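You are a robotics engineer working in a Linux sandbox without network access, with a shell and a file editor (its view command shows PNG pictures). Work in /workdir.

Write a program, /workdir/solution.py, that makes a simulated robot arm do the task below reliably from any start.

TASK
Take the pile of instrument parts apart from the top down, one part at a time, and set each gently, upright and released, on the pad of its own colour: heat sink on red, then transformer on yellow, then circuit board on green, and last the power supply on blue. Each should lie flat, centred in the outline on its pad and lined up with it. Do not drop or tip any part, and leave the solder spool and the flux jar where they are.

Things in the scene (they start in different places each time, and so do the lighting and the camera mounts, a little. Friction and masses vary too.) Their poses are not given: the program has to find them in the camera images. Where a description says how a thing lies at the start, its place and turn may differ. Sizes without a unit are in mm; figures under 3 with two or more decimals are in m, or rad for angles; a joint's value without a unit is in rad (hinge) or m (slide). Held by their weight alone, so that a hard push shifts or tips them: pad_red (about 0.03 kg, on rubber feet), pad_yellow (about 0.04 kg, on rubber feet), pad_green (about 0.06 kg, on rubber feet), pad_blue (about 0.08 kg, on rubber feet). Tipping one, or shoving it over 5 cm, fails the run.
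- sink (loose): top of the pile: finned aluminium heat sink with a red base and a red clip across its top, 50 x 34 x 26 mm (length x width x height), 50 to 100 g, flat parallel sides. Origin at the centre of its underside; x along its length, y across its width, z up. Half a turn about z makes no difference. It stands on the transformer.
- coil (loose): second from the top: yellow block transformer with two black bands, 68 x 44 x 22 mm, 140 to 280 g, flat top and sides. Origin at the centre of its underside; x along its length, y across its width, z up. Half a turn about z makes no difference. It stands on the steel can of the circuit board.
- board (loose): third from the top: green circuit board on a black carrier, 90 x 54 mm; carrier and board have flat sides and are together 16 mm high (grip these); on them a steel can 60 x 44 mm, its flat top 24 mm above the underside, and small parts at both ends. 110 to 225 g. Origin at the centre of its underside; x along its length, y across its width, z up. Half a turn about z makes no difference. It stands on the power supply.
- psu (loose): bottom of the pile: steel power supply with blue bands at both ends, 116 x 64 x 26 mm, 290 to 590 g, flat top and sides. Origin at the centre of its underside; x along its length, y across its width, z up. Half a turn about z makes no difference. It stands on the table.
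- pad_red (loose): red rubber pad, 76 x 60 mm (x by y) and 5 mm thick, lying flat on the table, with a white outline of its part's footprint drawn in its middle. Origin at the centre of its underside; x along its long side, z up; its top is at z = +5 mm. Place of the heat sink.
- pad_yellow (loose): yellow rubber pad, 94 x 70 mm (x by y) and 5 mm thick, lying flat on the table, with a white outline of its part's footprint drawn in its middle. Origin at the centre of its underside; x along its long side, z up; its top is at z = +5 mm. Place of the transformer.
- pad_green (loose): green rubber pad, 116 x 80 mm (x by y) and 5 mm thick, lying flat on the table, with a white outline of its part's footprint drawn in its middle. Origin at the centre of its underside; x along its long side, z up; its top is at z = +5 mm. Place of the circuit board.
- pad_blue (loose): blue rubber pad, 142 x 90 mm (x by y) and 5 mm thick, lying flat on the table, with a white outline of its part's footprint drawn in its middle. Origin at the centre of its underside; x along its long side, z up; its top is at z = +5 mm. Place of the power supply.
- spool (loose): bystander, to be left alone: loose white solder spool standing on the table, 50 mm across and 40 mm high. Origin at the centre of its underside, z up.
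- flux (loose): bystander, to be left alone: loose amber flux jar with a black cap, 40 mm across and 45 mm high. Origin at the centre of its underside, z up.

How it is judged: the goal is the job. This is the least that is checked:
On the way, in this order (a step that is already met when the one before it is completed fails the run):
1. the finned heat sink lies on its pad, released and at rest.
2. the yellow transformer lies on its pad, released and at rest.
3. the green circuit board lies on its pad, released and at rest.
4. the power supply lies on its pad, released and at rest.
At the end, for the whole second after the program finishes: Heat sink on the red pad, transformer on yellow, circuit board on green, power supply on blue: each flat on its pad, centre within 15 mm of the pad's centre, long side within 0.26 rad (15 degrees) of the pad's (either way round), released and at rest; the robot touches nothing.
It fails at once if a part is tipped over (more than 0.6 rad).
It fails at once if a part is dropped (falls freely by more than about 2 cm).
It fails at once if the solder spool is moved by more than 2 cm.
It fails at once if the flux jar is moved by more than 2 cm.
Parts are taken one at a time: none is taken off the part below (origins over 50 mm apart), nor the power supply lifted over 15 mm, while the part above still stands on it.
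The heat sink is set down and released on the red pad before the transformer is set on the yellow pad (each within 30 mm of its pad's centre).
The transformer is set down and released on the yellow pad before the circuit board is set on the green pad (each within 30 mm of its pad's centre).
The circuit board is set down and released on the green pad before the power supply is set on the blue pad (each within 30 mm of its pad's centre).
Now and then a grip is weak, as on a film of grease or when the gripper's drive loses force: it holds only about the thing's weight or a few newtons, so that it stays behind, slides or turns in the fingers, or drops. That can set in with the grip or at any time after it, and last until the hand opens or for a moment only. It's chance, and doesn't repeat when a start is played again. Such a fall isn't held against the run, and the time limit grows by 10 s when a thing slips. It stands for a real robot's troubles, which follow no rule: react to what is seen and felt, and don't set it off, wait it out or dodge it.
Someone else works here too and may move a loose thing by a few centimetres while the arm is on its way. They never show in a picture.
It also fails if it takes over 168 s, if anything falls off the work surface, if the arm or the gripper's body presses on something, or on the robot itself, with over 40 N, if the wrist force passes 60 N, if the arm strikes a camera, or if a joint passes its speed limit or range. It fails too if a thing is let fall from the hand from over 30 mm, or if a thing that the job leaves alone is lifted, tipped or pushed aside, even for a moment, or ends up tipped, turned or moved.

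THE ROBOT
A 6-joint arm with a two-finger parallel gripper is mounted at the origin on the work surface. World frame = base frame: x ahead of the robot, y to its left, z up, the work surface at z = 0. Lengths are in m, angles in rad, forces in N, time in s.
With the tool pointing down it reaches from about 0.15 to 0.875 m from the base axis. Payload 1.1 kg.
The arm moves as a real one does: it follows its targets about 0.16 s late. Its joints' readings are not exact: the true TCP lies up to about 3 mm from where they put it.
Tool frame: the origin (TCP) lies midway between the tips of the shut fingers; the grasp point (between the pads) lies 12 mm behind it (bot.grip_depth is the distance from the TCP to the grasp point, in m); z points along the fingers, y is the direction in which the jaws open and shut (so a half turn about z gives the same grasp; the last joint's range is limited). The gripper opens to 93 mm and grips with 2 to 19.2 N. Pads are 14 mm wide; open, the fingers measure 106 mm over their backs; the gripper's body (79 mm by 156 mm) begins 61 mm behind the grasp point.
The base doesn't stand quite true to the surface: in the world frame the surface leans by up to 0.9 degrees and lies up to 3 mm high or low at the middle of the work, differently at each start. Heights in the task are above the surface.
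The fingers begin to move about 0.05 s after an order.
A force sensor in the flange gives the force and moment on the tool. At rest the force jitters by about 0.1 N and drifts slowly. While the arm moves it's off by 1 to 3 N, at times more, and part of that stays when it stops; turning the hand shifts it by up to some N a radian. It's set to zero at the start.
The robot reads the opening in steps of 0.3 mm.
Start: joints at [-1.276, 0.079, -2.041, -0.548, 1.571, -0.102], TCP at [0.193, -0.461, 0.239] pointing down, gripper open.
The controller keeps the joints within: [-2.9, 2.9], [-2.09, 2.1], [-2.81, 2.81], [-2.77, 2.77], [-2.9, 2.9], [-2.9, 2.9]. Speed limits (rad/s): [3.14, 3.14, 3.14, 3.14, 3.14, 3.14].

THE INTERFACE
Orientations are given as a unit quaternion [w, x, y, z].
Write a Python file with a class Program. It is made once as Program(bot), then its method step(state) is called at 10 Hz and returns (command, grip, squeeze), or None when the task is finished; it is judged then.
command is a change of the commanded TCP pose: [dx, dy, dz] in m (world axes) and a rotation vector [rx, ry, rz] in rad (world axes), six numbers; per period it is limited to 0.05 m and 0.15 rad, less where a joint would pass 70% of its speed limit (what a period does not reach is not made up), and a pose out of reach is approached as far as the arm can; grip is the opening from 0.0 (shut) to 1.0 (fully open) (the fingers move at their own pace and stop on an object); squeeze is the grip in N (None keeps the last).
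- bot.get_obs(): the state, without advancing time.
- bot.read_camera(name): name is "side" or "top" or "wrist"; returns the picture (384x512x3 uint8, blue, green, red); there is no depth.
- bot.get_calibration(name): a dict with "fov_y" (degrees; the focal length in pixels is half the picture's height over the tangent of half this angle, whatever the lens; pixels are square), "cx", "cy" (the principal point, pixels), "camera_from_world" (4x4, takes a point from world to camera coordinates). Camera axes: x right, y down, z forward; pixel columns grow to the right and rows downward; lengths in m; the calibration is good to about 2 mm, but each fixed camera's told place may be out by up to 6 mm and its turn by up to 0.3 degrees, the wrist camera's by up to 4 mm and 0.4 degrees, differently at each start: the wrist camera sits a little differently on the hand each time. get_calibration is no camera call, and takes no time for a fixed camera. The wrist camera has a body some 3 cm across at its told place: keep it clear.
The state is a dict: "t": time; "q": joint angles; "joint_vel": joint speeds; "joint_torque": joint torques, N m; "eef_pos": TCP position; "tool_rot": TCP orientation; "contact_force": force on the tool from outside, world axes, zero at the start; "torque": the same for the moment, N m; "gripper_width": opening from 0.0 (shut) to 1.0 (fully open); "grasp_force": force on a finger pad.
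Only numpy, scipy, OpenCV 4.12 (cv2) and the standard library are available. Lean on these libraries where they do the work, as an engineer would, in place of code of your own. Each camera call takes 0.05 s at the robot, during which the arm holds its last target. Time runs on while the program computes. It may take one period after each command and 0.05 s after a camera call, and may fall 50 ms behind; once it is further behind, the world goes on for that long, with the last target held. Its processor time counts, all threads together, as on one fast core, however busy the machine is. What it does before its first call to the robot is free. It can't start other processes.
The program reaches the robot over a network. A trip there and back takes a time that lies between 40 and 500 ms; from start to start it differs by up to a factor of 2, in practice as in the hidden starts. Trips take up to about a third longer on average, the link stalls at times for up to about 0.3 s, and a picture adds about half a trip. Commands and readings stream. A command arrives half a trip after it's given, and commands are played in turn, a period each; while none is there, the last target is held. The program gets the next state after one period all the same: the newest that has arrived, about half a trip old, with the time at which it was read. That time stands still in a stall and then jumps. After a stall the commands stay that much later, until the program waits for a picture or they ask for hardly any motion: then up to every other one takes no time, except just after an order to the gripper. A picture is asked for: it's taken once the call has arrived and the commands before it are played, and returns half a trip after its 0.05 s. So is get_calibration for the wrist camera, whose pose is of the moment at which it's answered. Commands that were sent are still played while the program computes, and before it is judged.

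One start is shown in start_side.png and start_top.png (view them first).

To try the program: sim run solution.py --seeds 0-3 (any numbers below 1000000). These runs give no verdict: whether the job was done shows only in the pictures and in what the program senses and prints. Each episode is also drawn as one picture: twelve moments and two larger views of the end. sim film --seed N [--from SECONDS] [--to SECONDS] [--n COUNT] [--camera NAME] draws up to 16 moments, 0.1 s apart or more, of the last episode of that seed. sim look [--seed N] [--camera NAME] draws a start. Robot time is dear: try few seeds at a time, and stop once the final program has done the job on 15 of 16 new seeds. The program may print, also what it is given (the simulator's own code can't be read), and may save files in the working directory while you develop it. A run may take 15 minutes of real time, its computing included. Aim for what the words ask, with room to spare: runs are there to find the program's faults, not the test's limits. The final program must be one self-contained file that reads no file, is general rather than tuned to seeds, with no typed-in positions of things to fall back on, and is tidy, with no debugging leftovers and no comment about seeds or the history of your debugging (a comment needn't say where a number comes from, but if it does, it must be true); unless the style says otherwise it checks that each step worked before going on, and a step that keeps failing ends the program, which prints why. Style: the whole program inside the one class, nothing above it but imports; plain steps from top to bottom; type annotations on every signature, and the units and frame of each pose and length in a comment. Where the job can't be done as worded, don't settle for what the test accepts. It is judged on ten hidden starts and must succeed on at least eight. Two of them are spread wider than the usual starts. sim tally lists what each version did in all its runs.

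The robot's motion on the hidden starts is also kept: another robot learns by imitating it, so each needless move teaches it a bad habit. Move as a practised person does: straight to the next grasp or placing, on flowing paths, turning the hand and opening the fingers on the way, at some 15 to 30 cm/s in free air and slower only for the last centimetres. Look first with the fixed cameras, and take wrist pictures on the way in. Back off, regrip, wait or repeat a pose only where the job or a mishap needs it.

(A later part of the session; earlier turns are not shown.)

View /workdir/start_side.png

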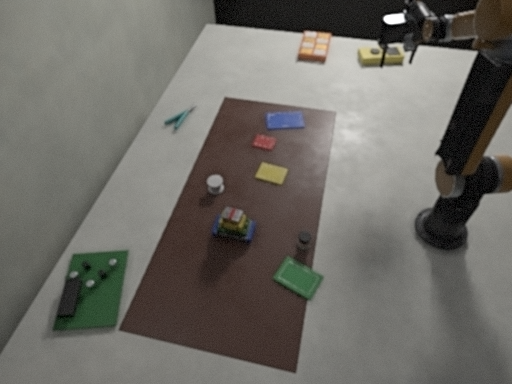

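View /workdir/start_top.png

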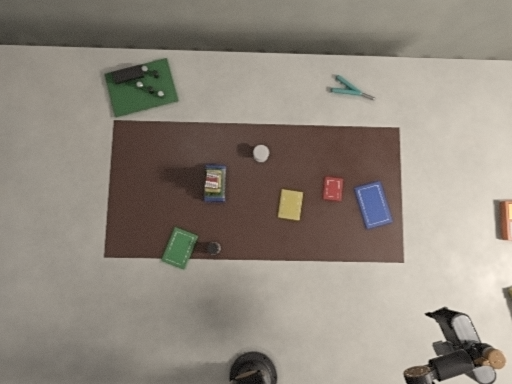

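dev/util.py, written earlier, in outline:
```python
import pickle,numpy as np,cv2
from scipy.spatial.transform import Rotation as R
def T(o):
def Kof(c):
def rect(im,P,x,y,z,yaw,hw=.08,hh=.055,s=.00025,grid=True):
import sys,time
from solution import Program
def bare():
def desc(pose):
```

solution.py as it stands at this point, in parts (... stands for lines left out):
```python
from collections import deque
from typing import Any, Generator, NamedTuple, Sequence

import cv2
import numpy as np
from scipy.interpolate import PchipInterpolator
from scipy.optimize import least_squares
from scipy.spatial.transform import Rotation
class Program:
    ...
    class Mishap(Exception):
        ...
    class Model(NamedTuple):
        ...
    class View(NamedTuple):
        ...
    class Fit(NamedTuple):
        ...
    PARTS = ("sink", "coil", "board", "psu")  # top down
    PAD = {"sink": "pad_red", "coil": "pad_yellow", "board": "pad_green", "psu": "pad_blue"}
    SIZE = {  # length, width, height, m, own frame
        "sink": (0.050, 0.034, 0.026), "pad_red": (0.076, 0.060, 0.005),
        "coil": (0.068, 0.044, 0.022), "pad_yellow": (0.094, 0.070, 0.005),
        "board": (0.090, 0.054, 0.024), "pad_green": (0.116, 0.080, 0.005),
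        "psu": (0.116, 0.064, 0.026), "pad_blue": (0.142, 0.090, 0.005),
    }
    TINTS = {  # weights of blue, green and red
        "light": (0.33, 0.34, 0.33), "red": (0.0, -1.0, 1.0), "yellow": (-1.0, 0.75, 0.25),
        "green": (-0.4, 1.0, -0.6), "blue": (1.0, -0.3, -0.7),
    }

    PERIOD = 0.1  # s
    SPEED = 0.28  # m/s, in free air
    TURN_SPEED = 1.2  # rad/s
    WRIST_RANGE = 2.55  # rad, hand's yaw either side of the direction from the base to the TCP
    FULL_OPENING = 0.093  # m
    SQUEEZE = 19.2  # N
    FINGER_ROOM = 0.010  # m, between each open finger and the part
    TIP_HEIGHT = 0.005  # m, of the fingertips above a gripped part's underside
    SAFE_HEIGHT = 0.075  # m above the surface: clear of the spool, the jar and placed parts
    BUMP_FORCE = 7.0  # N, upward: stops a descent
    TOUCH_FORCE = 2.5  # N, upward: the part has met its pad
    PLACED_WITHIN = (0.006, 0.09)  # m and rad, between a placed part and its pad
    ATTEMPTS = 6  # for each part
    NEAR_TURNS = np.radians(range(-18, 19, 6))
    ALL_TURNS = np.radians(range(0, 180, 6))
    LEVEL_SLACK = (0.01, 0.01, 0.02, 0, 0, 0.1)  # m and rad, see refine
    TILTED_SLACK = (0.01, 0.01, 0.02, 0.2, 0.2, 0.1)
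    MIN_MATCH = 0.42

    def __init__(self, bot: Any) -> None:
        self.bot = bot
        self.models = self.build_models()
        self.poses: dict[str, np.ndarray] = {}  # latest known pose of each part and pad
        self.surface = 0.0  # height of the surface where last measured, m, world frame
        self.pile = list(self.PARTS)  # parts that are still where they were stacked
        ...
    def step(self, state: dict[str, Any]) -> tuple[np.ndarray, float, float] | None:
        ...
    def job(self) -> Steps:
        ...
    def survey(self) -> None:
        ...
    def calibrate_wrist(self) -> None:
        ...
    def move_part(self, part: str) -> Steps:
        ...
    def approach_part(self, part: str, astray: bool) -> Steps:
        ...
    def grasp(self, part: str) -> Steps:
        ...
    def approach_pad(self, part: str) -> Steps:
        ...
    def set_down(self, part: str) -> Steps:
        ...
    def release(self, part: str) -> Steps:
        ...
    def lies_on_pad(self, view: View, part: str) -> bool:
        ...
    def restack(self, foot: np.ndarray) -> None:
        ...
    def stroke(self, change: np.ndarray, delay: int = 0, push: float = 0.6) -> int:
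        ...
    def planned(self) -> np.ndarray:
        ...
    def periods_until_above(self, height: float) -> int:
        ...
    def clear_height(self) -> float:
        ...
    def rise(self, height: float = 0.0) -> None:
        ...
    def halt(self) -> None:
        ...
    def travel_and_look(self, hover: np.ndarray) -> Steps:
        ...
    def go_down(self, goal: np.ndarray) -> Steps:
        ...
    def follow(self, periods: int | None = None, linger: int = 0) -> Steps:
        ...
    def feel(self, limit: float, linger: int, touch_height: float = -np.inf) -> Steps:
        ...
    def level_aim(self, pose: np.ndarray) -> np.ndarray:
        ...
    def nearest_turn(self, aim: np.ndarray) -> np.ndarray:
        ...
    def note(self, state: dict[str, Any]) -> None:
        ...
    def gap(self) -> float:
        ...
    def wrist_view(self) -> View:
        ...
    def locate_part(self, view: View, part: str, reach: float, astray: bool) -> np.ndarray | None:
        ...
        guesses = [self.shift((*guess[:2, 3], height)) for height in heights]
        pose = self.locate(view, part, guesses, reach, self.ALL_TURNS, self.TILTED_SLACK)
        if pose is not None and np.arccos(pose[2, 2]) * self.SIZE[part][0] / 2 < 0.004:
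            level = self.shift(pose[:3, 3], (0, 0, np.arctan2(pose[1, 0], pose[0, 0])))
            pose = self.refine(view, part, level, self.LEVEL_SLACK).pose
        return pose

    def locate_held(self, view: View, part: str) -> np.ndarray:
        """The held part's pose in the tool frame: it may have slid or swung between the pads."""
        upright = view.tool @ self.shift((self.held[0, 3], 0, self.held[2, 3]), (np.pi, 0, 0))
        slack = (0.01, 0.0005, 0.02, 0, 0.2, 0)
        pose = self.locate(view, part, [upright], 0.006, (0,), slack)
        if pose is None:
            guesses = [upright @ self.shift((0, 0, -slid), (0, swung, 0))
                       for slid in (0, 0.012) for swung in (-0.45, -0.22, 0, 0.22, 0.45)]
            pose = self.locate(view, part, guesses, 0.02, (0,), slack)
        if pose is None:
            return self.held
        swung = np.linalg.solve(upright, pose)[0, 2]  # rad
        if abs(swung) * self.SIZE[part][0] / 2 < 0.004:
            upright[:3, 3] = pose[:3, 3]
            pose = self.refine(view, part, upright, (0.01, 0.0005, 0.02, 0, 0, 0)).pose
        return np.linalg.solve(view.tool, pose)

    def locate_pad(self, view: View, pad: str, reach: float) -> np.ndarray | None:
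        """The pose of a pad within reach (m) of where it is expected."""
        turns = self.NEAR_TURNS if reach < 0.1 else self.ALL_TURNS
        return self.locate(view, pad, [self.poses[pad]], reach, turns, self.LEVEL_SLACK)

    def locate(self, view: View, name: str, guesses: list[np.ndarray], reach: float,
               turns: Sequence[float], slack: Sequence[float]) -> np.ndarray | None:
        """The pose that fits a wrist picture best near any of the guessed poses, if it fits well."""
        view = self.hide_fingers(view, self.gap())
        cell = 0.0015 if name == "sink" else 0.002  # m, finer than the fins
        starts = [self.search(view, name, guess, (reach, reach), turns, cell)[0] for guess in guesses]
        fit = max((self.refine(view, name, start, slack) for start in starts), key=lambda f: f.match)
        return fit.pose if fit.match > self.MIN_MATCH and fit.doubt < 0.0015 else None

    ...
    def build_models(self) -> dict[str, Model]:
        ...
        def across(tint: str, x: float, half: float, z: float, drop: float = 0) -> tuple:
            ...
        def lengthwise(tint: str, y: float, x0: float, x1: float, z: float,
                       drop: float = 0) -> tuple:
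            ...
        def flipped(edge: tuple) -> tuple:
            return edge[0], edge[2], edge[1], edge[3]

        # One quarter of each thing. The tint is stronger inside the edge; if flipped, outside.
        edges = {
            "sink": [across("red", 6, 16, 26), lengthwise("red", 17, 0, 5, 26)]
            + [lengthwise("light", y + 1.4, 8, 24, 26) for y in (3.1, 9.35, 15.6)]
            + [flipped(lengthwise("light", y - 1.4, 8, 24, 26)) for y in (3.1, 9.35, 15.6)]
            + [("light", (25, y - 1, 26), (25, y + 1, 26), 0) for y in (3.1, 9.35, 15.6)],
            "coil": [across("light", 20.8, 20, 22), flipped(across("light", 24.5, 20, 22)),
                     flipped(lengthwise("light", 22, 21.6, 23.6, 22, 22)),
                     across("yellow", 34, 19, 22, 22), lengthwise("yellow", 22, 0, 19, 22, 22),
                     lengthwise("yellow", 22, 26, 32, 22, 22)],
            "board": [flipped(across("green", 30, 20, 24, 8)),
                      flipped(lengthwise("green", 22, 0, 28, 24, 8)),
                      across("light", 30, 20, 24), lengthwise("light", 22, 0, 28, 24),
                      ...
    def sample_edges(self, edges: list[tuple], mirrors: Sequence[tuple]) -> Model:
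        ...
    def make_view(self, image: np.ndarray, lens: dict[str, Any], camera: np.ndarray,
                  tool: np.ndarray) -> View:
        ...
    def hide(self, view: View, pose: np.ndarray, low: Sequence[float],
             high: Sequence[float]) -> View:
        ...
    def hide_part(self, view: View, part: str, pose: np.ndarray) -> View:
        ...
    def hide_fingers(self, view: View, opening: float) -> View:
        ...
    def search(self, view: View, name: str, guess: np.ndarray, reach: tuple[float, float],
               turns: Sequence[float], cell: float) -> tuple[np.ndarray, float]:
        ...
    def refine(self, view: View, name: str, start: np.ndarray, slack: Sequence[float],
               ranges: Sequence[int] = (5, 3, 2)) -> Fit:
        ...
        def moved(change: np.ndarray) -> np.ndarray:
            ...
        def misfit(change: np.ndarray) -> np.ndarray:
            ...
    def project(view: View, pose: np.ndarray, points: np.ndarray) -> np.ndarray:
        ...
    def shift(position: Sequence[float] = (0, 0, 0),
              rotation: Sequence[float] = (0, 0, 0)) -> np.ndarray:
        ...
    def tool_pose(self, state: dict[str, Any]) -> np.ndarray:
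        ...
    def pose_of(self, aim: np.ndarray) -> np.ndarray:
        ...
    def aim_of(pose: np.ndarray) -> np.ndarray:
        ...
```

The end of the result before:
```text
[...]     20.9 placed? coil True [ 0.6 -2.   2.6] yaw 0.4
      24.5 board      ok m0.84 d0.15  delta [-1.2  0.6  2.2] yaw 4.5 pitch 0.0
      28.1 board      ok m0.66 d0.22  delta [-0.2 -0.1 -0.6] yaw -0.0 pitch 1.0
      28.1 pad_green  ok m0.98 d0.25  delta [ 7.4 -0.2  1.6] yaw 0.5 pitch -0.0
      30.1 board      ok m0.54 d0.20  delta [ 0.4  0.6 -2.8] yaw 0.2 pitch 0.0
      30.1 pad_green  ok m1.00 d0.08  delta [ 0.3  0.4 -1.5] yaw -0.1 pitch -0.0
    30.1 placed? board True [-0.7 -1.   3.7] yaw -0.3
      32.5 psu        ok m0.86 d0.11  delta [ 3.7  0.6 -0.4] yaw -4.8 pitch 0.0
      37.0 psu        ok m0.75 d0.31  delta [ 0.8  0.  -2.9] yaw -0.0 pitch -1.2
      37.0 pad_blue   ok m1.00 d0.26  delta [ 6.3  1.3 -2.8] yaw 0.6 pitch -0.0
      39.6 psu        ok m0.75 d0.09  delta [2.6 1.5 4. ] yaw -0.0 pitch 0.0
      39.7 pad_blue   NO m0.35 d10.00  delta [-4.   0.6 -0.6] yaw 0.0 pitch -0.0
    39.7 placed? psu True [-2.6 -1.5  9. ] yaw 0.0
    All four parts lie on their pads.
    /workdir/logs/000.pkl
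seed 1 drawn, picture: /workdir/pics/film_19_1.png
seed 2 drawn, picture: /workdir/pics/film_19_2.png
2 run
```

```bash
cd /workdir; cat > dev/show.py <<'E'
from util import *
S=bare()
def view_of(L,f):
    v=L['views'][f['view']];return S.View(v['im'].astype(np.float32),np.unpackbits(f['clear']).reshape(384,512).astype(np.float32),v['P'],v['eye'],v['tool'])
def tile(v,name,pose,text,k=2):
    im=draw(S,v,name,pose,k=k);u=S.project(v,pose,np.array([[0,0,.02]]))[0]
    x=int(np.clip(u[0]-120,0,272))*k;y=int(np.clip(u[1]-140,0,104))*k
    im=im[y:y+280*k,x:x+240*k].copy();cv2.putText(im,text,(4,18),0,.6,(255,255,0),2);return im
def sheet(ims,fn='m1.png',n=4):
    ims=ims+[ims[0]*0]*(-len(ims)%n);cv2.imwrite(fn,np.vstack([np.hstack(ims[i:i+n]) for i in range(0,len(ims),n)]))
if __name__=='__main__':
    ims=[]
    for a in sys.argv[1:]:
        n,t,name=a.split(':');L=pickle.load(open(f'logs/{int(n):03d}.pkl','rb'))
        f=min((f for f in L['fits'] if f['name'].startswith(name)),key=lambda f:abs(f['t']-float(t)))
        ims.append(tile(view_of(L,f),f['name'],f['pose'],a+' %.2f'%f['match']))
    sheet(ims)
E
python3 dev/show.py 1:14.6:coil 1:15.9:coil 1:26.6:coil 1:29.4:coil 1:37.4:board 1:40.1:board 1:48.8:pad 0:39.6:psu 0:18.6:coil 0:8.9:sink 0:30.1:board 0:37:psu
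```

View /workdir/m1.png

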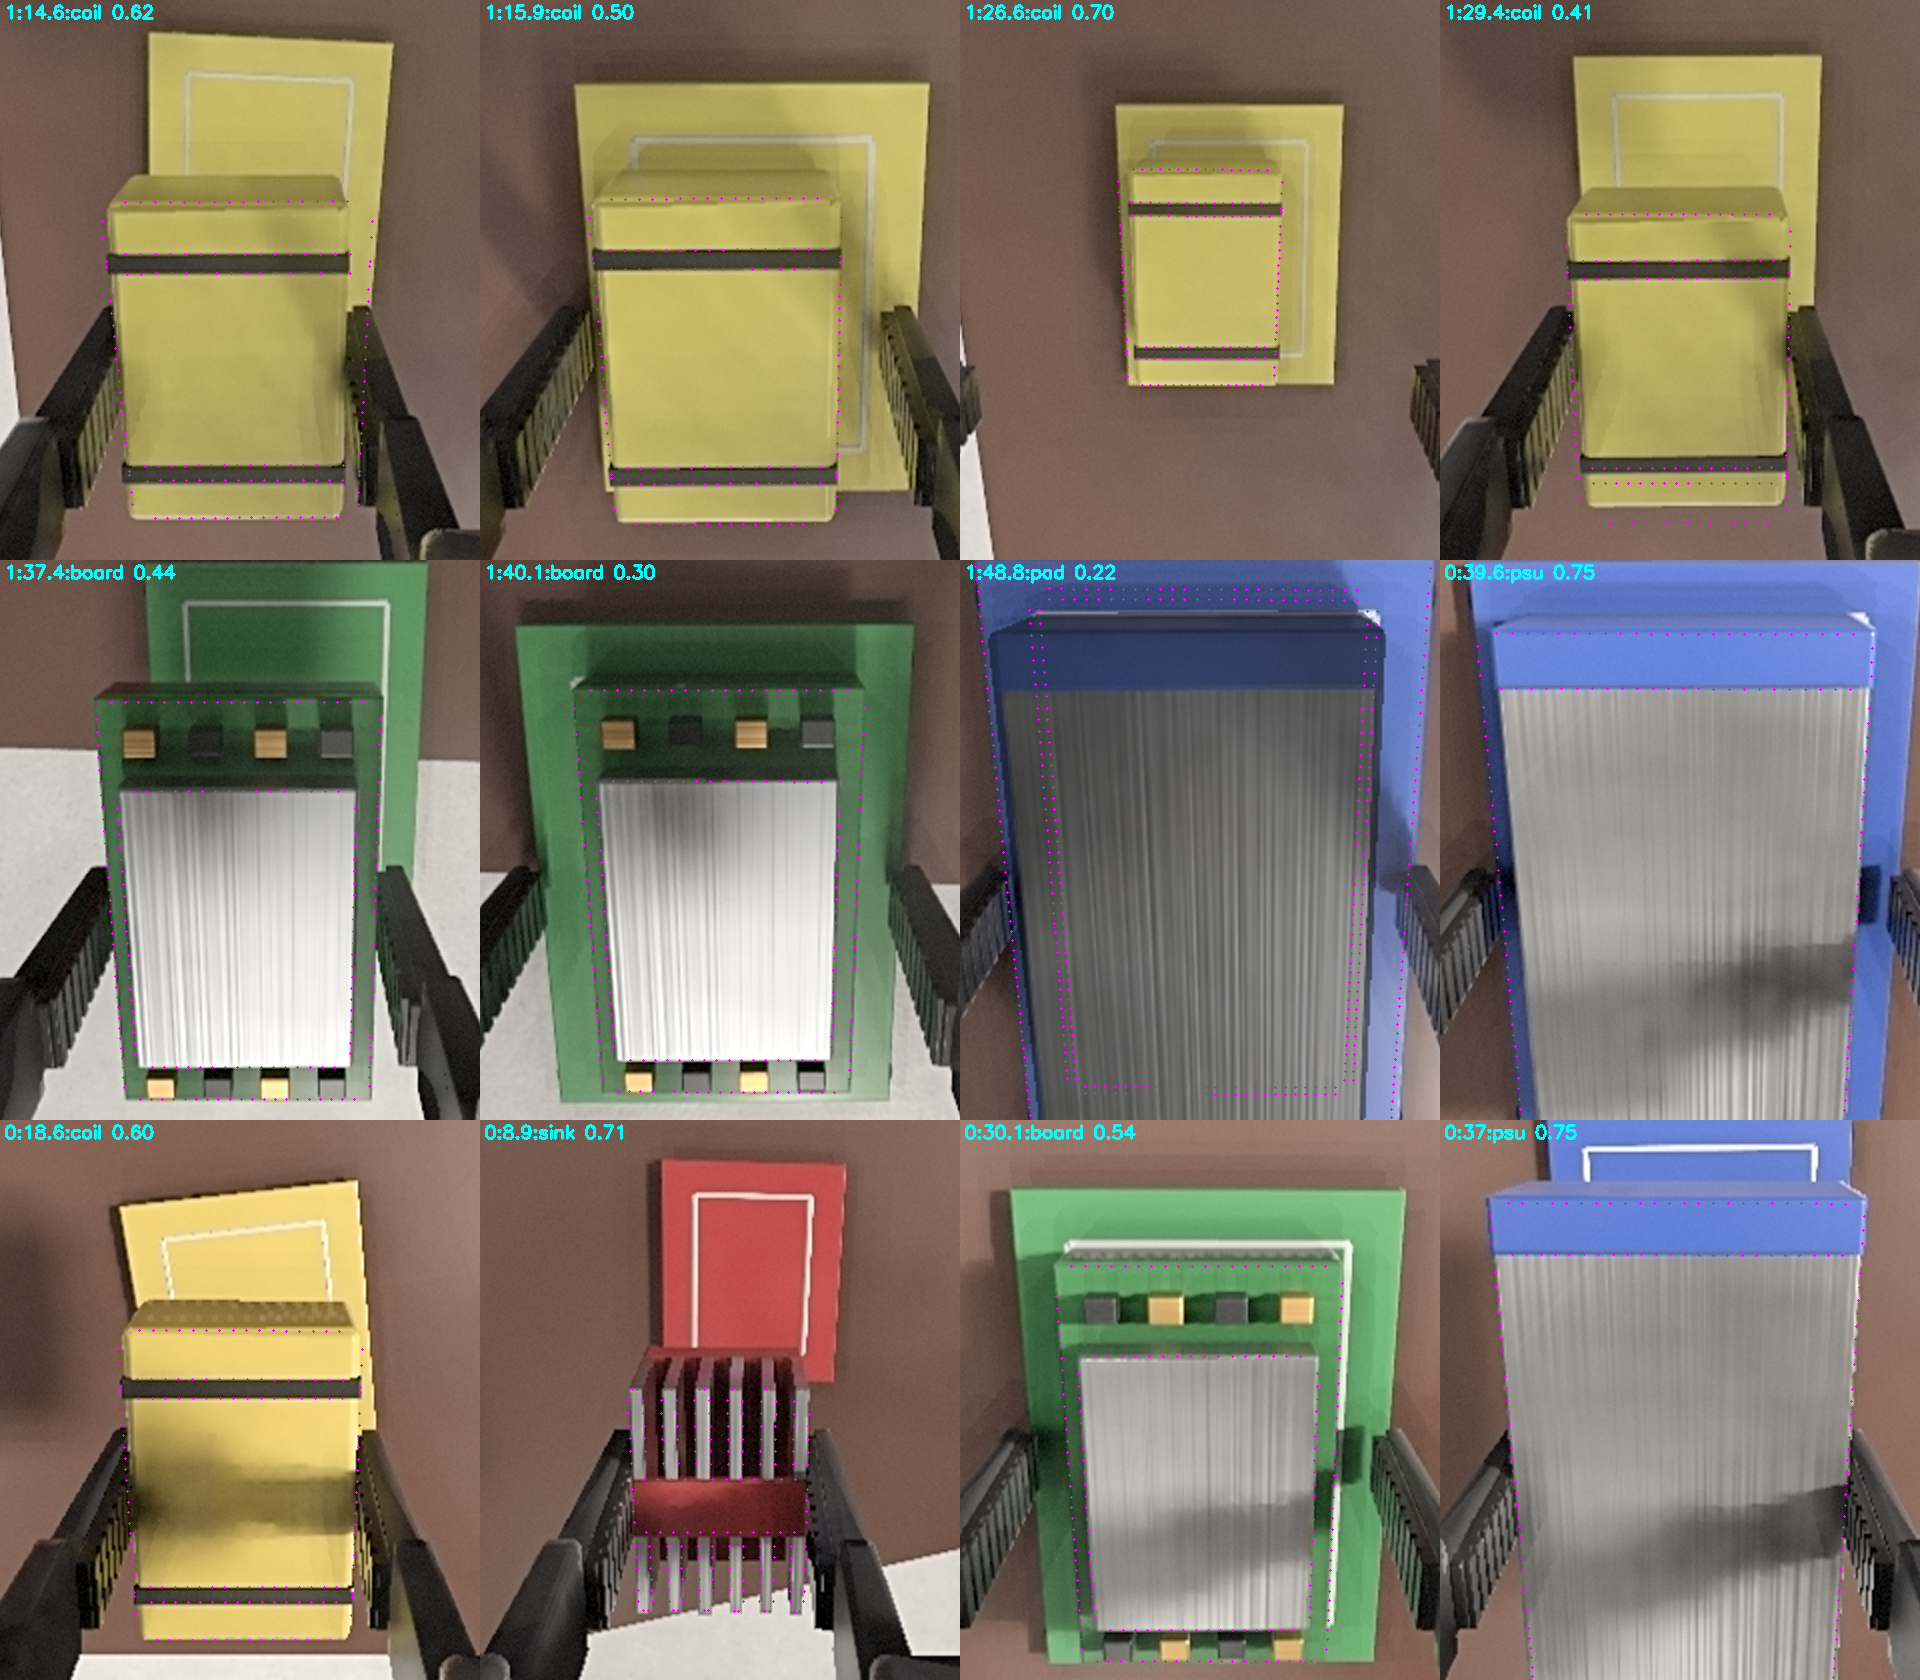

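```bash
cd /workdir; python3 - <<'E'
s=open('solution.py').read()
a=s.index('            "coil": [across("light", 20.8');b=s.index('            "pile": [')
s=s[:a]+'''            "coil": [across("light", 20.8, 20, 22), flipped(across("light", 24.5, 20, 22)),
                     lengthwise("yellow", 22, 0, 19, 22, 22)]
            + 4 * [flipped(lengthwise("light", 22, 21.6, 23.6, 22, 22))],
            "board": [across("steel_on_green", 30, 20, 24), lengthwise("steel_on_green", 22, 0, 28, 24)],
            "psu": [across("steel_on_blue", 49, 30, 26), lengthwise("light", 32, 0, 47, 26),
                    across("blue", 58, 30, 26, 26), lengthwise("blue", 32, 50, 57, 26, 26)],
'''+s[b:]
s=s.replace('''"blue": (1.0, -0.3, -0.7),
''','''"blue": (1.0, -0.3, -0.7),
        "steel_on_green": (0.6, -0.6, 0.7), "steel_on_blue": (-0.6, 0.4, 0.9),
''')
a=s.index('    def locate_held');b=s.index('    def locate_pad')
s=s[:a]+'''    def locate_held(self, view: View, part: str) -> np.ndarray:
        """The held part's pose in the tool frame: it may have slid or swung between the pads."""
        view = self.hide_fingers(view, self.gap())
        fit = self.refine(view, part, view.tool @ self.held, (0.002, 0, 0.002, 0, 0, 0))
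        if fit.match < self.SURE_MATCH:
            upright = view.tool @ self.shift((self.held[0, 3], 0, self.held[2, 3]), (np.pi, 0, 0))
            for slid, swung in product((0, 0.01), (0, -0.25, 0.25, -0.5, 0.5)):  # m and rad
                guess = upright @ self.shift((0, 0, -slid), (0, swung, 0))
                start, _ = self.search(view, part, guess, (0.025, 0), (0,), 0.0015)
                other = self.refine(view, part, start, (0.01, 0, 0.01, 0, 0.15, 0))
                if other.match > max(fit.match + 0.1, self.MIN_MATCH):
                    fit = other
        return np.linalg.solve(view.tool, fit.pose) if fit.match > self.MIN_MATCH else self.held

'''+s[b:]
s=s.replace('''        fit = max((self.refine(view, name, start, slack) for start in starts), key=lambda f: f.match)
''','''        fit = max((self.refine(view, name, start, slack) for start in (guesses[0], *starts)),
                  key=lambda fit: fit.match * (fit.doubt < 0.0015))
''')
s=s.replace("    MIN_MATCH = 0.42\n","    MIN_MATCH = 0.45\n    SURE_MATCH = 0.7\n").replace("from typing","from itertools import product\nfrom typing")
open('solution.py','w').write(s)
E
cat > dev/replay.py <<'E'
from show import *
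for n in sys.argv[1:]:
    L=pickle.load(open(f'logs/{int(n):03d}.pkl','rb'));done=set()
    for f in L['fits']:
        v=view_of(L,f);V=L['views'][f['view']];S.gap=lambda:V['gap'];name=f['name']
        if (f['view'],name) in done: continue
        done.add((f['view'],name));fits=[];orig=Program.refine
        S.refine=lambda *a:(fits.append(orig(S,*a)),fits[-1])[1]
        t=time.process_time()
        if f['held'] is not None and not name.startswith('pad'):
            S.held=S.shift((0,0,.005),(np.pi,0,0));h=S.locate_held(v,name)
            print(n,'%.1f HELD'%f['t'],name,(h[:3,3]*1e3).round(1),'pitch %.1f'%np.degrees(h[0,2]),[round(x.match,2) for x in fits],'%dms'%((time.process_time()-t)*1e3))
        else:
            r=S.locate(v,name,f['guesses'],f['reach'],f['turns'],f['slack'])
            print(n,'%.1f'%f['t'],name,'NO' if r is None else (np.linalg.solve(f['guesses'][0],r)[:3,3]*1e3).round(1),[(round(x.match,2),round(x.doubt*1e3,1)) for x in fits],'%dms'%((time.process_time()-t)*1e3))
E
python3 dev/replay.py 0 1 | sed 's/np.float64//g'
```

```text
0 5.2 sink [1.6 2.3 4.3] [((0.72), (0.6)), ((0.88), (0.4))] 35ms
0 8.9 HELD sink [-2.6  0.  10.3] pitch -0.0 [(0.67), (0.67), (0.66), (0.58), (0.62), (0.59), (0.67), (0.46), (0.68), (0.49), (0.57)] 94ms
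0 8.9 pad_red [-11.1   4.1  -2.8] [((0.73), (0.2)), ((0.99), (0.1))] 21ms
0 10.9 sink [1.3 0.1 0.2] [((0.88), (0.3)), ((0.89), (0.3))] 16ms
0 11.1 pad_red [-0.3  0.4  0.6] [((1.0), (0.2)), ((1.0), (0.2))] 18ms
0 13.7 coil [ 0.8 -0.5 -2.3] [((0.85), (0.3)), ((0.86), (0.3))] 28ms
0 18.6 HELD coil [1.3 0.  3. ] pitch -0.0 [(0.97)] 6ms
0 18.6 pad_yellow [-5.1  1.2 -4.1] [((0.63), (0.3)), ((0.99), (0.2))] 26ms
0 20.9 coil [ 1.3 -2.  -1.3] [((0.63), (0.3)), ((0.68), (0.2))] 15ms
0 20.9 pad_yellow [-0.4 -0.4 -0.4] [((0.95), (0.1)), ((0.95), (0.1))] 21ms
0 24.5 board [-0.7  0.6  0.8] [((0.99), (0.3)), ((0.99), (0.3))] 19ms
0 28.1 HELD board [0.4 0.  5.2] pitch -0.0 [(0.84)] 5ms
0 28.1 pad_green [ 7.4 -0.2  1.6] [((0.27), (10.0)), ((0.98), (0.3))] 26ms
0 30.1 board [ 0.4  0.5 -3. ] [((0.86), (0.4)), ((0.86), (0.4))] 14ms
0 30.1 pad_green [ 0.3  0.4 -1.5] [((1.0), (0.1)), ((1.0), (0.1))] 22ms
0 32.5 psu [ 3.6  0.5 -0. ] [((0.85), (0.1)), ((0.85), (0.1))] 45ms
0 37.0 HELD psu [-3.5 -0.  10.9] pitch 4.5 [(0.65), (0.7), (0.41), (0.51), (0.11), (0.43), (0.76), (0.39), (0.43), (0.18), (0.35)] 123ms
0 37.0 pad_blue [ 6.3  1.3 -2.8] [((0.23), (10.0)), ((1.0), (0.3))] 25ms
0 39.6 psu [2.6 1.5 3.9] [((0.65), (0.1)), ((0.68), (0.1))] 17ms
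0 39.7 pad_blue [ 0.1  0.6 -0.6] [((1.0), (0.1)), ((0.35), (10.0))] 23ms
1 3.5 sink [-8.5 -4.6 -0.9] [((0.24), (0.7)), ((0.92), (0.2))] 33ms
1 6.6 HELD sink [-0.5 -0.   6.8] pitch 0.0 [(0.72)] 6ms
1 6.6 pad_red [-7.9  4.6 -0.6] [((0.01), (10.0)), ((1.0), (0.1))] 21ms
1 8.7 sink [ 1.  -0.6 -1.1] [((0.76), (0.3)), ((0.76), (0.3))] 16ms
1 8.8 pad_red [ 0.6  0.8 -1. ] [((1.0), (0.2)), ((1.0), (0.2))] 18ms
1 10.8 coil [ 1.   1.3 -0.9] [((0.92), (0.2)), ((0.92), (0.2))] 28ms
1 14.6 HELD coil [1.6 0.  2.4] pitch 0.0 [(0.97)] 5ms
1 14.6 pad_yellow [ 3.8 -5.9 -0.7] [((0.49), (10.0)), ((1.0), (0.2))] 24ms
1 15.9 coil [-3.   5.1  0.3] [((0.35), (0.3)), ((0.8), (0.2))] 14ms
1 16.0 pad_yellow [ 0.2 -0.4 -0.6] [((0.97), (0.1)), ((0.97), (0.1))] 22ms
1 16.9 coil [-4.   0.3 -0.4] [((0.73), (0.8)), ((0.73), (0.8))] 103ms
1 16.9 pad_yellow [-0.8  0.4 -1.8] [((1.0), (0.1)), ((1.0), (0.1))] 21ms
1 19.4 HELD coil [1.8 0.  0.4] pitch -0.0 [(0.97)] 5ms
1 19.4 pad_yellow [0.4 0.4 0.3] [((1.0), (0.2)), ((1.0), (0.2))] 22ms
1 20.7 coil [-3.3 -0.8  1.6] [((0.51), (0.2)), ((0.81), (0.2))] 12ms
1 20.8 pad_yellow [-0.9 -7.6  0.8] [((0.45), (10.0)), ((0.98), (0.1))] 20ms
1 21.8 coil [-0.1  2.2  6.2] [((0.74), (0.9)), ((0.75), (0.7))] 101ms
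1 21.8 pad_yellow [-0.5  0.5 -0.3] [((0.97), (0.2)), ((0.97), (0.2))] 20ms
1 24.4 HELD coil [ 1.2 -0.   2.2] pitch 0.0 [(0.97)] 5ms
1 24.4 pad_yellow [ 0.3 -0.2  0.7] [((1.0), (0.2)), ((1.0), (0.2))] 22ms
1 25.7 coil [-3.1  4.1  0.4] [((0.31), (0.3)), ((0.76), (0.2))] 13ms
1 25.8 pad_yellow [-0.4 -2.8 -0.2] [((0.47), (10.0)), ((0.97), (0.1))] 19ms
1 26.6 coil [0.1 1.  6.2] [((0.75), (0.6)), ((0.72), (2.3))] 103ms
1 26.6 pad_yellow [-0.4  0.5 -0.4] [((1.0), (0.2)), ((1.0), (0.2))] 20ms
1 29.4 HELD coil [-4.  -0.  12.7] pitch 0.0 [(0.92)] 5ms
1 29.4 pad_yellow [ 0.5 -0.1  1.4] [((1.0), (0.1)), ((1.0), (0.1))] 22ms
1 31.3 coil [2.2 1.1 0.1] [((0.72), (0.3)), ((0.82), (0.2))] 13ms
1 31.4 pad_yellow [ 0.1 -0.5 -0.5] [((0.99), (0.1)), ((0.99), (0.1))] 18ms
1 33.9 board [-0.1  0.9  0.7] [((1.0), (0.2)), ((1.0), (0.2))] 17ms
1 37.4 HELD board [-1.7  0.   7.9] pitch 1.5 [(0.57), (0.68), (0.62), (0.37), (0.56), (0.37), (0.77), (0.75), (0.73), (0.16), (0.45)] 74ms
1 37.4 pad_green [ 4.8 -7.4  3. ] [((0.0), (10.0)), ((0.76), (0.1))] 20ms
1 40.1 board [ 2.4 -1.6 -2.7] [((0.58), (0.5)), ((0.66), (0.3))] 13ms
1 40.9 board [ 0.4 -1.2  4.5] [((1.0), (0.8)), ((1.0), (0.8))] 57ms
1 40.9 pad_green [ 0.2 -0.1  1.1] [((0.96), (0.1)), ((0.96), (0.1))] 20ms
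1 43.0 psu [ 0.6 -1.6 -0.7] [((0.67), (0.1)), ((0.65), (0.2))] 43ms
1 46.8 HELD psu [-0.  -0.   5.1] pitch 0.0 [(0.53), (0.55), (0.52), (0.54), (0.2), (0.34), (0.44), (0.29), (0.51), (0.24), (0.27)] 118ms
1 46.8 pad_blue [ 4.4 -5.8 -1.6] [((0.0), (10.0)), ((1.0), (0.2))] 22ms
1 48.6 psu [ 1.3  0.8 -1. ] [((0.84), (0.1)), ((0.83), (0.1))] 15ms
1 48.8 pad_blue [ 0.1 -0.8 -0.1] [((1.0), (0.1)), ((0.22), (10.0))] 23ms
```

```bash
cd /workdir; cat > dev/dist.py <<'E'
from util import *
from scipy.optimize import minimize_scalar
from scipy.ndimage import map_coordinates
def lines(im):
    g=im.astype(np.float32).mean(2);e=cv2.Canny(cv2.GaussianBlur(im,(0,0),1),60,120)
    H=cv2.HoughLinesP(e,1,np.pi/720,120,minLineLength=230,maxLineGap=25);out=[]
    for l in ([] if H is None else H[:3,0]):
        a,b=l[:2].astype(float),l[2:].astype(float);d=(b-a)/np.linalg.norm(b-a);n=np.array([-d[1],d[0]])
        P=a+np.arange(-250,600,3)[:,None]*d;P=P[(P[:,0]>8)&(P[:,0]<503)&(P[:,1]>8)&(P[:,1]<375)]
        o=np.arange(-7,7.1,.25);Q=P[:,None]+o[:,None]*n;pr=map_coordinates(g,[Q[...,1],Q[...,0]],order=1)
        lo,hi=pr[:,:6].mean(1),pr[:,-6:].mean(1);ok=(abs(hi-lo)>50)&(np.minimum(lo,hi)>55)&(pr[:,:10].std(1)<4)&(pr[:,-10:].std(1)<4)
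        if ok.sum()<70: continue
        s=7-((pr-lo[:,None])/(hi-lo+1e-6)[:,None]).mean(1)*14;out.append((P+s[:,None]*n)[ok])
    return out
def res(P,k,c,f):
    x=(P-c)/f;x=x*(1-k*(x**2).sum(1,keepdims=True));x=x-x.mean(0);return x@np.linalg.svd(x,full_matrices=False)[2][1]*f
sets={'probe':[p['im'] for n in (1,2) for p in pickle.load(open(f'data/probe{n}.pkl','rb'))[1]]}
for n in sys.argv[1:]: sets[n]=[v['im'] for v in pickle.load(open(f'logs/{int(n):03d}.pkl','rb'))['views']]
for nm,ims in sets.items():
    L=[l for im in ims for l in lines(im)];c=np.array([249.3,195.1])
    cost=lambda k:np.mean([np.mean(np.minimum(res(P,k,c,363)**2,.5)) for P in L])
    r=minimize_scalar(cost,bounds=(-.2,.2),method='bounded');print(nm,len(L),'k',r.x,cost(0)**.5,r.fun**.5)
E
python3 dev/dist.py 0 1; python3 - <<'E'
import sys;sys.path.insert(0,'dev')
from util import *
for n in (0,1):
  L=pickle.load(open(f'logs/{n:03d}.pkl','rb'))
  for st,aim,op,held,cpu in L['steps']:
    if n==0 and (st['t']>31.5 or st['t']<11.5): print('%.2f aim z %.1f z %.1f'%(st['t'],aim[2]*1e3,st['eef_pos'][2]*1e3),'dxy',((st['eef_pos']-aim[:3])[:2]*1e3).round(0),st['contact_force'].round(1),round(op*1e3),round(st['gripper_width']*93,1),round(st['grasp_force']),'%d'%(cpu*1e3))
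E
```

```text
probe 23 k 0.0005297386492270089 0.2026888764458256 0.2025912881137466
0 6 k 0.00015586255713488618 0.281636737556759 0.28163379144113393
1 13 k 0.0026583913270344373 0.1720223310461404 0.17046933252746724
0.03 aim z 237.6 z 237.8 dxy [-0. -1.] [-0.2 -0.2  0.1] 54 93.1 0 545
0.97 aim z 237.0 z 237.9 dxy [-3. -7.] [-0.1 -0.1 -0. ] 54 93.1 0 0
1.07 aim z 235.5 z 237.9 dxy [ -8. -21.] [ 0.  -0.3  0. ] 54 79.0 0 0
1.17 aim z 233.1 z 238.3 dxy [-17. -42.] [-0.4 -1.   0.5] 54 58.2 0 0
1.27 aim z 230.4 z 237.5 dxy [-25. -61.] [-0.9 -1.1 -0.1] 54 54.4 0 0
1.37 aim z 227.6 z 236.0 dxy [-29. -74.] [-0.4 -1.4 -1.2] 54 54.1 0 0
1.47 aim z 224.8 z 234.1 dxy [-31. -79.] [ 0.4 -0.5 -1.2] 54 54.1 0 0
1.56 aim z 222.1 z 232.0 dxy [-33. -83.] [-0.1  0.6 -0.8] 54 54.1 0 0
1.67 aim z 219.3 z 229.2 dxy [-32. -82.] [-1.1 -0.1 -0.6] 54 54.1 0 0
1.77 aim z 216.6 z 226.5 dxy [-32. -82.] [ 0.5 -1.1 -0.8] 54 54.1 0 0
1.87 aim z 213.8 z 223.8 dxy [-32. -82.] [ 0.3 -1.  -0.1] 54 54.1 0 0
1.96 aim z 211.1 z 221.3 dxy [-33. -84.] [-0.9 -0.4  0.4] 54 54.1 0 0
2.07 aim z 208.3 z 218.3 dxy [-32. -82.] [ 0.8 -0.9 -0.9] 54 54.1 0 0
2.17 aim z 205.5 z 215.5 dxy [-32. -82.] [-0.4 -0.1  0.2] 54 54.1 0 0
2.26 aim z 202.8 z 213.0 dxy [-33. -84.] [-0.1 -0.5  0.2] 54 54.1 0 0
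2.36 aim z 200.0 z 210.3 dxy [-33. -84.] [-0.1  0.1 -0.2] 54 54.1 0 0
2.46 aim z 197.3 z 207.5 dxy [-33. -84.] [-0.7 -1.  -0.6] 54 54.1 0 0
2.55 aim z 194.5 z 205.1 dxy [-34. -86.] [-0.9 -0.7  0.4] 54 54.1 0 0
2.67 aim z 191.7 z 202.8 dxy [-32. -82.] [-1.3 -0.2 -0.5] 54 54.1 0 0
2.77 aim z 189.0 z 200.0 dxy [-32. -82.] [-0.   0.9 -1.1] 54 54.1 0 0
2.87 aim z 186.2 z 196.3 dxy [-33. -82.] [-0.8  0.2  0.1] 54 54.1 0 0
2.97 aim z 183.5 z 193.6 dxy [-33. -82.] [ 0.2 -1.   0.9] 54 54.1 0 0
3.06 aim z 180.7 z 191.2 dxy [-34. -84.] [-0.7 -0.8  0.4] 54 54.1 0 0
3.16 aim z 177.9 z 188.5 dxy [-34. -84.] [ 0.3 -0.8  0.9] 54 54.1 0 0
3.27 aim z 175.2 z 185.6 dxy [-33. -82.] [-0.3 -0.7 -0.2] 54 54.1 0 0
3.37 aim z 172.4 z 182.9 dxy [-33. -82.] [-0.2 -0.9  0.4] 54 54.1 0 0
3.47 aim z 169.7 z 180.3 dxy [-33. -82.] [-1.2 -0.2  0.6] 54 54.1 0 0
3.57 aim z 166.9 z 177.6 dxy [-33. -82.] [-0.   0.6  0.4] 54 54.1 0 0
3.67 aim z 164.2 z 174.9 dxy [-33. -82.] [-0.1 -1.8  0.8] 54 54.1 0 0
3.77 aim z 161.4 z 172.2 dxy [-33. -82.] [-0.8  0.9  0. ] 54 54.1 0 0
3.86 aim z 158.6 z 169.8 dxy [-34. -85.] [-0.  -0.8  1.4] 54 54.1 0 0
3.95 aim z 155.9 z 167.5 dxy [-35. -87.] [0.8 0.2 0.6] 54 54.1 0 0
4.07 aim z 153.1 z 164.3 dxy [-33. -82.] [ 1.6 -0.6 -0.9] 54 54.1 0 0
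4.17 aim z 150.4 z 161.6 dxy [-33. -82.] [-2.4  0.6  0.5] 54 54.1 0 0
4.27 aim z 147.6 z 158.9 dxy [-33. -82.] [ 1.2  0.1 -0.2] 54 54.1 0 0
4.37 aim z 145.3 z 156.2 dxy [-31. -79.] [-1.2  0.   0. ] 54 54.1 0 0
4.47 aim z 143.5 z 153.5 dxy [-27. -67.] [-0.7  1.   0.3] 54 54.1 0 0
4.57 aim z 141.1 z 150.8 dxy [-19. -48.] [ 1.1  0.7 -0.3] 54 54.1 0 0
4.67 aim z 137.2 z 148.1 dxy [-11. -27.] [0.7 0.6 1.1] 54 54.1 0 0
4.73 aim z 132.0 z 146.4 dxy [ -7. -16.] [1.3 0.3 1.2] 54 54.1 0 0
4.73 aim z 126.8 z 146.4 dxy [ -7. -16.] [1.3 0.3 1.2] 54 54.1 0 4
5.22 aim z 122.6 z 134.0 dxy [ 1. -1.] [-0.2 -0.1  0. ] 54 54.1 0 31
5.32 aim z 117.5 z 132.9 dxy [ 3. -1.] [0.3 0.3 0.1] 54 54.1 0 0
5.42 aim z 110.2 z 129.3 dxy [ 4. -1.] [-0.6  0.7  0.6] 54 54.1 0 0
5.53 aim z 101.1 z 123.9 dxy [ 3. -1.] [-0.9  0.2  0.1] 54 54.1 0 0
5.62 aim z 92.1 z 118.5 dxy [ 1. -1.] [0.1 0.1 0.7] 54 54.1 0 0
5.72 aim z 85.0 z 111.5 dxy [ 1. -0.] [ 0.7 -0.2  1. ] 54 54.1 0 0
5.83 aim z 81.7 z 102.7 dxy [ 0. -1.] [0.2 0.1 0.5] 54 54.1 0 0
5.92 aim z 81.3 z 94.4 dxy [ 0. -1.] [-0.3 -0.3  0.3] 54 54.1 0 0
6.03 aim z 81.3 z 86.7 dxy [-0. -1.] [0.3 0.5 0.3] 54 54.1 0 0
6.12 aim z 81.3 z 83.1 dxy [-0. -1.] [0.3 0.2 0.1] 54 54.1 0 0
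6.22 aim z 81.3 z 82.4 dxy [ 0. -1.] [0.4 0.3 0.3] 0 54.1 0 0
6.32 aim z 81.3 z 82.4 dxy [ 0. -1.] [ 0.5 -0.2  0.1] 0 54.1 0 0
6.42 aim z 81.3 z 82.4 dxy [ 0. -1.] [ 0.6 -0.3  0.1] 0 40.1 0 0
6.52 aim z 84.0 z 82.4 dxy [0. 1.] [-0.  -0.2  0.5] 0 33.8 19 0
6.62 aim z 91.8 z 82.4 dxy [1. 7.] [ 0.4 -0.4  0.7] 0 33.8 19 0
6.72 aim z 99.7 z 82.5 dxy [ 4. 22.] [0.5 0.3 1.1] 0 33.8 19 0
6.82 aim z 101.3 z 82.5 dxy [ 7. 45.] [ 1.4  1.  -0.5] 0 33.8 19 0
6.92 aim z 101.3 z 87.5 dxy [ 9. 65.] [ 0.7  0.9 -0. ] 0 33.8 19 0
7.02 aim z 101.3 z 94.9 dxy [13. 81.] [ 1.   1.1 -0.4] 0 33.8 19 0
7.12 aim z 101.3 z 98.9 dxy [14. 88.] [2.  1.6 0.1] 0 33.8 19 0
7.22 aim z 101.3 z 99.8 dxy [15. 89.] [ 0.8  1.1 -0.8] 0 33.8 19 0
7.33 aim z 101.3 z 100.0 dxy [15. 87.] [-0.8  1.  -0.9] 0 33.8 19 0
7.42 aim z 101.3 z 100.1 dxy [15. 87.] [-0.2 -0.8 -1.3] 0 33.8 19 0
7.53 aim z 101.3 z 100.2 dxy [15. 87.] [1.5 1.4 0.5] 0 33.8 19 0
7.62 aim z 101.3 z 100.3 dxy [15. 87.] [ 0.7  0.7 -0.4] 0 33.8 19 0
7.72 aim z 101.3 z 100.3 dxy [15. 87.] [-0.1  0.4 -2.2] 0 33.8 19 0
7.82 aim z 101.3 z 100.3 dxy [15. 90.] [-0.7  1.2  0.2] 0 33.8 19 0
7.92 aim z 101.3 z 100.4 dxy [15. 87.] [-0.6  1.1  0.1] 0 33.8 19 0
8.03 aim z 101.3 z 100.4 dxy [15. 87.] [-0.2  1.8 -0. ] 0 33.8 19 0
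8.12 aim z 101.3 z 100.5 dxy [15. 86.] [1.  2.2 0.8] 0 33.8 19 0
8.22 aim z 101.0 z 100.5 dxy [12. 71.] [-0.4  1.1 -0.4] 0 33.8 19 0
8.32 aim z 99.3 z 100.5 dxy [ 9. 51.] [ 0.   2.  -0.7] 0 33.8 19 0
8.43 aim z 95.4 z 100.5 dxy [ 5. 29.] [ 1.1  0.7 -0.6] 0 33.8 19 0
8.52 aim z 90.3 z 100.3 dxy [ 2. 13.] [-0.1  0.9 -0.4] 0 33.8 19 0
8.62 aim z 85.1 z 99.4 dxy [0. 4.] [-0.4  1.1 -1.1] 0 33.8 19 3
8.88 aim z 81.2 z 90.6 dxy [-1.  1.] [ 0.5  2.1 -0.8] 0 33.8 19 47
8.97 aim z 79.5 z 89.1 dxy [-5.  3.] [ 0.5  2.  -0.2] 0 33.8 19 0
9.07 aim z 78.9 z 85.3 dxy [-11.   6.] [-0.4  2.2 -0.4] 0 33.8 19 0
9.18 aim z 76.0 z 81.0 dxy [-16.   8.] [-0.2  2.1 -1.2] 0 33.8 19 0
9.28 aim z 69.1 z 78.9 dxy [-12.   6.] [ 0.3  1.9 -1.4] 0 33.8 19 0
9.38 aim z 58.5 z 78.2 dxy [-6.  3.] [-0.   2.2 -0. ] 0 33.8 19 0
9.47 aim z 45.9 z 75.3 dxy [-2.  1.] [ 0.6  2.  -0.4] 0 33.8 19 0
9.57 aim z 33.4 z 69.2 dxy [-0.  0.] [ 0.4  1.3 -0.5] 0 33.8 19 0
9.62 aim z 22.7 z 65.6 dxy [-0. -0.] [-0.3  1.8 -0.6] 0 33.8 19 0
9.77 aim z 15.8 z 49.1 dxy [ 1. -0.] [ 0.2  1.6 -0.9] 0 33.8 19 0
9.87 aim z 12.9 z 37.5 dxy [ 1. -0.] [-0.   2.2 -1.1] 0 33.8 19 0
9.97 aim z 12.6 z 27.8 dxy [ 1. -0.] [0.  1.2 0.3] 0 33.8 19 0
10.07 aim z 11.9 z 18.7 dxy [-0. -0.] [ 0.2  1.6 -1. ] 0 33.8 19 0
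10.18 aim z 11.2 z 13.9 dxy [-1. -0.] [ 0.1  2.1 -0.8] 0 33.8 19 0
10.28 aim z 10.5 z 12.4 dxy [-1. -0.] [ 0.2  1.9 -1. ] 0 33.8 19 0
10.38 aim z 9.8 z 12.1 dxy [-0. -0.] [-0.5  1.9  1.1] 0 33.8 19 0
10.47 aim z 11.9 z 11.9 dxy [ 0. -0.] [-1.   1.7  3.1] 54 33.8 19 0
10.56 aim z 11.9 z 11.8 dxy [ 1. -0.] [-1.5  1.8  6.9] 54 33.8 19 0
10.68 aim z 12.8 z 10.9 dxy [ 1. -0.] [1.1 2.3 0.1] 54 42.0 0 6
10.95 aim z 19.6 z 10.8 dxy [-0. -0.] [0.4 1.6 0.1] 54 53.9 0 14
11.05 aim z 35.7 z 11.2 dxy [-0. -0.] [0.4 1.8 0. ] 64 54.1 0 19
11.15 aim z 62.4 z 12.7 dxy [-0. -0.] [ 0.1  2.3 -0.8] 64 54.1 0 0
11.25 aim z 90.4 z 19.0 dxy [-1. -1.] [-0.7  2.  -1. ] 64 61.7 0 0
11.35 aim z 112.4 z 33.6 dxy [-2. -7.] [-0.8  1.8 -1.8] 64 63.6 0 0
11.45 aim z 120.4 z 56.5 dxy [ -4. -21.] [0.3 2.1 0.2] 64 63.9 0 0
31.55 aim z 77.1 z 78.8 dxy [  26. -122.] [-0.5 -0.  -1.1] 84 83.9 0 0
31.65 aim z 75.3 z 78.8 dxy [  22. -102.] [ 1.3 -0.2  1.5] 84 83.9 0 0
31.75 aim z 71.5 z 78.8 dxy [ 17. -76.] [ 1.2 -1.5 -0.4] 84 83.9 0 0
31.85 aim z 66.3 z 78.8 dxy [ 11. -50.] [ 0.8  0.7 -0.5] 84 83.9 0 0
31.94 aim z 61.1 z 78.7 dxy [  7. -29.] [-0.3  0.8 -0.4] 84 83.9 0 6
32.48 aim z 56.9 z 66.2 dxy [ 0. -1.] [-0.5  0.1  0.4] 84 83.9 0 37
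32.62 aim z 52.2 z 65.7 dxy [ 1. -1.] [-0.7 -0.5  0.5] 84 83.9 0 0
32.72 aim z 45.3 z 62.5 dxy [ 2. -2.] [-0.1  0.5  0.3] 84 83.9 0 0
32.82 aim z 36.0 z 58.3 dxy [ 3. -2.] [0.1 0.3 0.1] 84 83.9 0 0
32.92 aim z 26.3 z 53.6 dxy [ 3. -2.] [-1.  -0.4  0.3] 84 83.9 0 0
33.02 aim z 16.9 z 46.4 dxy [ 2. -1.] [-0.1  0.2  0.6] 84 83.9 0 0
33.12 aim z 10.3 z 37.4 dxy [ 1. -0.] [-0.5 -0.2 -0.6] 84 83.9 0 0
33.23 aim z 7.3 z 27.7 dxy [ 0. -0.] [ 0.2 -0.7 -0.6] 84 83.9 0 0
33.33 aim z 6.9 z 18.2 dxy [-0. -0.] [ 0.2  0.7 -0.6] 84 83.9 0 0
33.42 aim z 6.9 z 11.3 dxy [-1. -1.] [ 0.3 -0.1 -0.2] 84 83.9 0 0
33.52 aim z 6.9 z 7.2 dxy [-1. -1.] [-0.6 -0.  -0.1] 84 83.9 0 0
33.62 aim z 6.9 z 6.7 dxy [-0. -0.] [-0.1 -0.1  0.2] 0 83.9 0 0
33.73 aim z 6.9 z 6.9 dxy [-0. -0.] [-0.2 -0.4  0.4] 0 83.9 0 0
33.82 aim z 6.9 z 7.0 dxy [ 0. -0.] [-0.1 -0.1  0.3] 0 72.0 0 0
33.92 aim z 7.8 z 7.0 dxy [0. 0.] [-0.9 -0.8  1.4] 0 63.9 19 0
34.02 aim z 14.2 z 7.0 dxy [-0. -0.] [-0.6 -0.8  1.5] 0 63.9 19 0
34.12 aim z 27.7 z 7.0 dxy [-0.  0.] [-0.7 -0.7  1.6] 0 63.9 19 0
34.23 aim z 44.5 z 7.1 dxy [-0. -0.] [ 0.7  0.3 -2.1] 0 63.9 19 0
34.33 aim z 61.2 z 10.4 dxy [-2. -0.] [-0.1 -0.  -5.1] 0 63.9 19 0
34.41 aim z 74.7 z 20.4 dxy [-3.  6.] [-0.5  0.5 -5. ] 0 63.9 19 0
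34.47 aim z 81.1 z 30.1 dxy [-5. 22.] [ 0.2  0.  -5.4] 0 63.9 19 0
34.62 aim z 81.9 z 57.9 dxy [-8. 45.] [-0.3  1.3 -4.4] 0 63.9 19 0
34.73 aim z 81.9 z 71.4 dxy [-12.  68.] [ 0.1  1.1 -3.7] 0 63.9 19 0
34.83 aim z 81.9 z 78.5 dxy [-15.  82.] [ 0.1  1.4 -3.5] 0 63.9 19 0
34.92 aim z 81.9 z 81.0 dxy [-17.  89.] [-0.5  1.2 -4. ] 0 63.9 19 0
35.02 aim z 81.9 z 81.6 dxy [-17.  91.] [-0.7  0.9 -5.2] 0 63.9 19 0
35.12 aim z 81.9 z 81.7 dxy [-17.  92.] [ 0.1  0.7 -6.3] 0 63.9 19 0
35.22 aim z 81.9 z 81.7 dxy [-18.  94.] [ 1.2 -0.9 -4.1] 0 63.9 19 0
35.33 aim z 81.9 z 81.8 dxy [-17.  92.] [-0.1  0.7 -4.3] 0 63.9 19 0
35.42 aim z 81.9 z 81.8 dxy [-17.  92.] [-0.9  2.  -3.9] 0 63.9 19 0
35.52 aim z 81.9 z 81.9 dxy [-17.  92.] [-1.3  2.2 -3.9] 0 63.9 19 0
35.62 aim z 81.9 z 81.9 dxy [-17.  92.] [ 0.   1.9 -4.9] 0 63.9 19 0
35.73 aim z 81.9 z 81.9 dxy [-17.  92.] [ 0.3  1.3 -5.5] 0 63.9 19 0
35.83 aim z 81.9 z 81.9 dxy [-17.  92.] [ 1.5  0.6 -3.7] 0 63.9 19 0
35.92 aim z 81.9 z 81.9 dxy [-17.  92.] [ 0.4  1.3 -4.4] 0 63.9 19 0
36.02 aim z 81.9 z 82.0 dxy [-18.  92.] [-0.1  1.8 -3.3] 0 63.9 19 0
36.12 aim z 81.9 z 83.0 dxy [-17.  92.] [ 0.2  2.2 -5.3] 0 63.9 19 0
36.22 aim z 81.9 z 83.2 dxy [-17.  90.] [ 1.1  1.9 -4.5] 0 63.9 19 0
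36.32 aim z 81.7 z 83.2 dxy [-15.  78.] [-0.3  3.  -3.5] 0 63.9 19 0
36.42 aim z 79.9 z 83.2 dxy [-11.  55.] [ 0.4  1.3 -6.5] 0 63.9 19 1
36.52 aim z 76.1 z 83.2 dxy [-7. 34.] [ 0.4  0.9 -4.9] 0 63.9 19 0
36.62 aim z 70.9 z 82.9 dxy [-4. 15.] [-0.   0.8 -4.2] 0 63.9 19 0
36.73 aim z 65.7 z 81.5 dxy [-2.  4.] [ 0.   1.2 -3.8] 0 63.9 19 3
36.97 aim z 61.5 z 71.6 dxy [0. 1.] [-0.2  2.4 -4.4] 0 63.9 19 43
37.08 aim z 56.8 z 69.8 dxy [2. 1.] [ 0.7  2.2 -3.8] 0 63.9 19 0
37.18 aim z 49.8 z 66.6 dxy [2. 1.] [ 0.7  1.3 -4.7] 0 63.9 19 1
37.28 aim z 40.3 z 62.5 dxy [2. 0.] [ 0.9  1.6 -3.7] 0 63.9 19 0
37.38 aim z 30.4 z 57.1 dxy [1. 0.] [ 0.1  2.8 -4.2] 0 63.9 19 0
37.48 aim z 20.9 z 50.1 dxy [ 1. -0.] [ 0.3  1.8 -3.7] 0 63.9 19 0
37.58 aim z 14.2 z 41.7 dxy [ 0. -0.] [ 1.1  1.1 -3.4] 0 63.9 19 0
37.59 aim z 11.2 z 40.1 dxy [ 0. -0.] [ 0.6  0.8 -3.6] 0 63.9 19 0
37.59 aim z 10.8 z 40.1 dxy [ 0. -0.] [ 0.6  0.8 -3.6] 0 63.9 19 0
37.88 aim z 10.1 z 20.3 dxy [-1.  0.] [ 0.4  1.5 -4.1] 0 63.9 19 0
37.98 aim z 9.4 z 19.3 dxy [-0. -0.] [-0.   2.  -2.7] 0 63.9 19 0
38.08 aim z 8.7 z 14.9 dxy [-1.  0.] [ 0.7  1.5 -4.2] 0 63.9 19 0
38.18 aim z 8.0 z 10.9 dxy [-1.  0.] [ 0.1  1.8 -5. ] 0 63.9 19 0
38.27 aim z 7.3 z 10.2 dxy [-1.  0.] [-0.2  1.6 -4.4] 0 63.9 19 0
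38.38 aim z 6.6 z 9.9 dxy [-0. -0.] [-0.   1.9 -3.9] 0 63.9 19 0
38.48 aim z 5.9 z 9.3 dxy [-0. -0.] [ 0.   1.8 -4.7] 0 63.9 19 1
38.58 aim z 5.2 z 8.7 dxy [ 0. -0.] [-0.   1.8 -3.5] 0 63.9 19 0
38.68 aim z 4.5 z 8.3 dxy [ 0. -0.] [-0.4  2.  -1.9] 0 63.9 19 0
38.77 aim z 8.2 z 8.2 dxy [ 1. -0.] [-0.8  2.4  0.3] 84 63.9 19 0
38.88 aim z 8.2 z 8.1 dxy [ 1. -0.] [-1.4  2.1  3.1] 84 63.9 19 0
38.97 aim z 8.2 z 7.8 dxy [ 2. -0.] [-1.4  1.5  4.6] 84 63.9 19 0
39.08 aim z 8.2 z 7.2 dxy [ 2. -1.] [-2.1  1.8  7.1] 84 63.9 19 0
39.18 aim z 9.2 z 5.9 dxy [ 1. -0.] [0.1 2.2 0.5] 84 79.0 0 3
39.62 aim z 17.1 z 7.6 dxy [-0. -0.] [ 0.2  1.2 -0.3] 84 83.9 0 10
39.72 aim z 33.1 z 8.0 dxy [-0. -0.] [ 0.2  1.1 -0.5] 84 83.9 0 17
39.82 aim z 52.1 z 10.1 dxy [-1. -0.] [ 0.4  2.4 -0.3] 84 83.9 0 0
39.92 aim z 68.1 z 18.1 dxy [-1.  0.] [-0.6  1.7 -0.8] 84 83.9 0 0
40.01 aim z 75.9 z 32.0 dxy [-0. -0.] [-0.7  1.6  0.1] 84 83.9 0 0
40.12 aim z 76.9 z 51.2 dxy [-0. -0.] [-0.4  1.8  0.5] 84 83.9 0 0
40.22 aim z 76.9 z 65.6 dxy [-0. -0.] [0.4 1.4 0.4] 84 83.9 0 0
```

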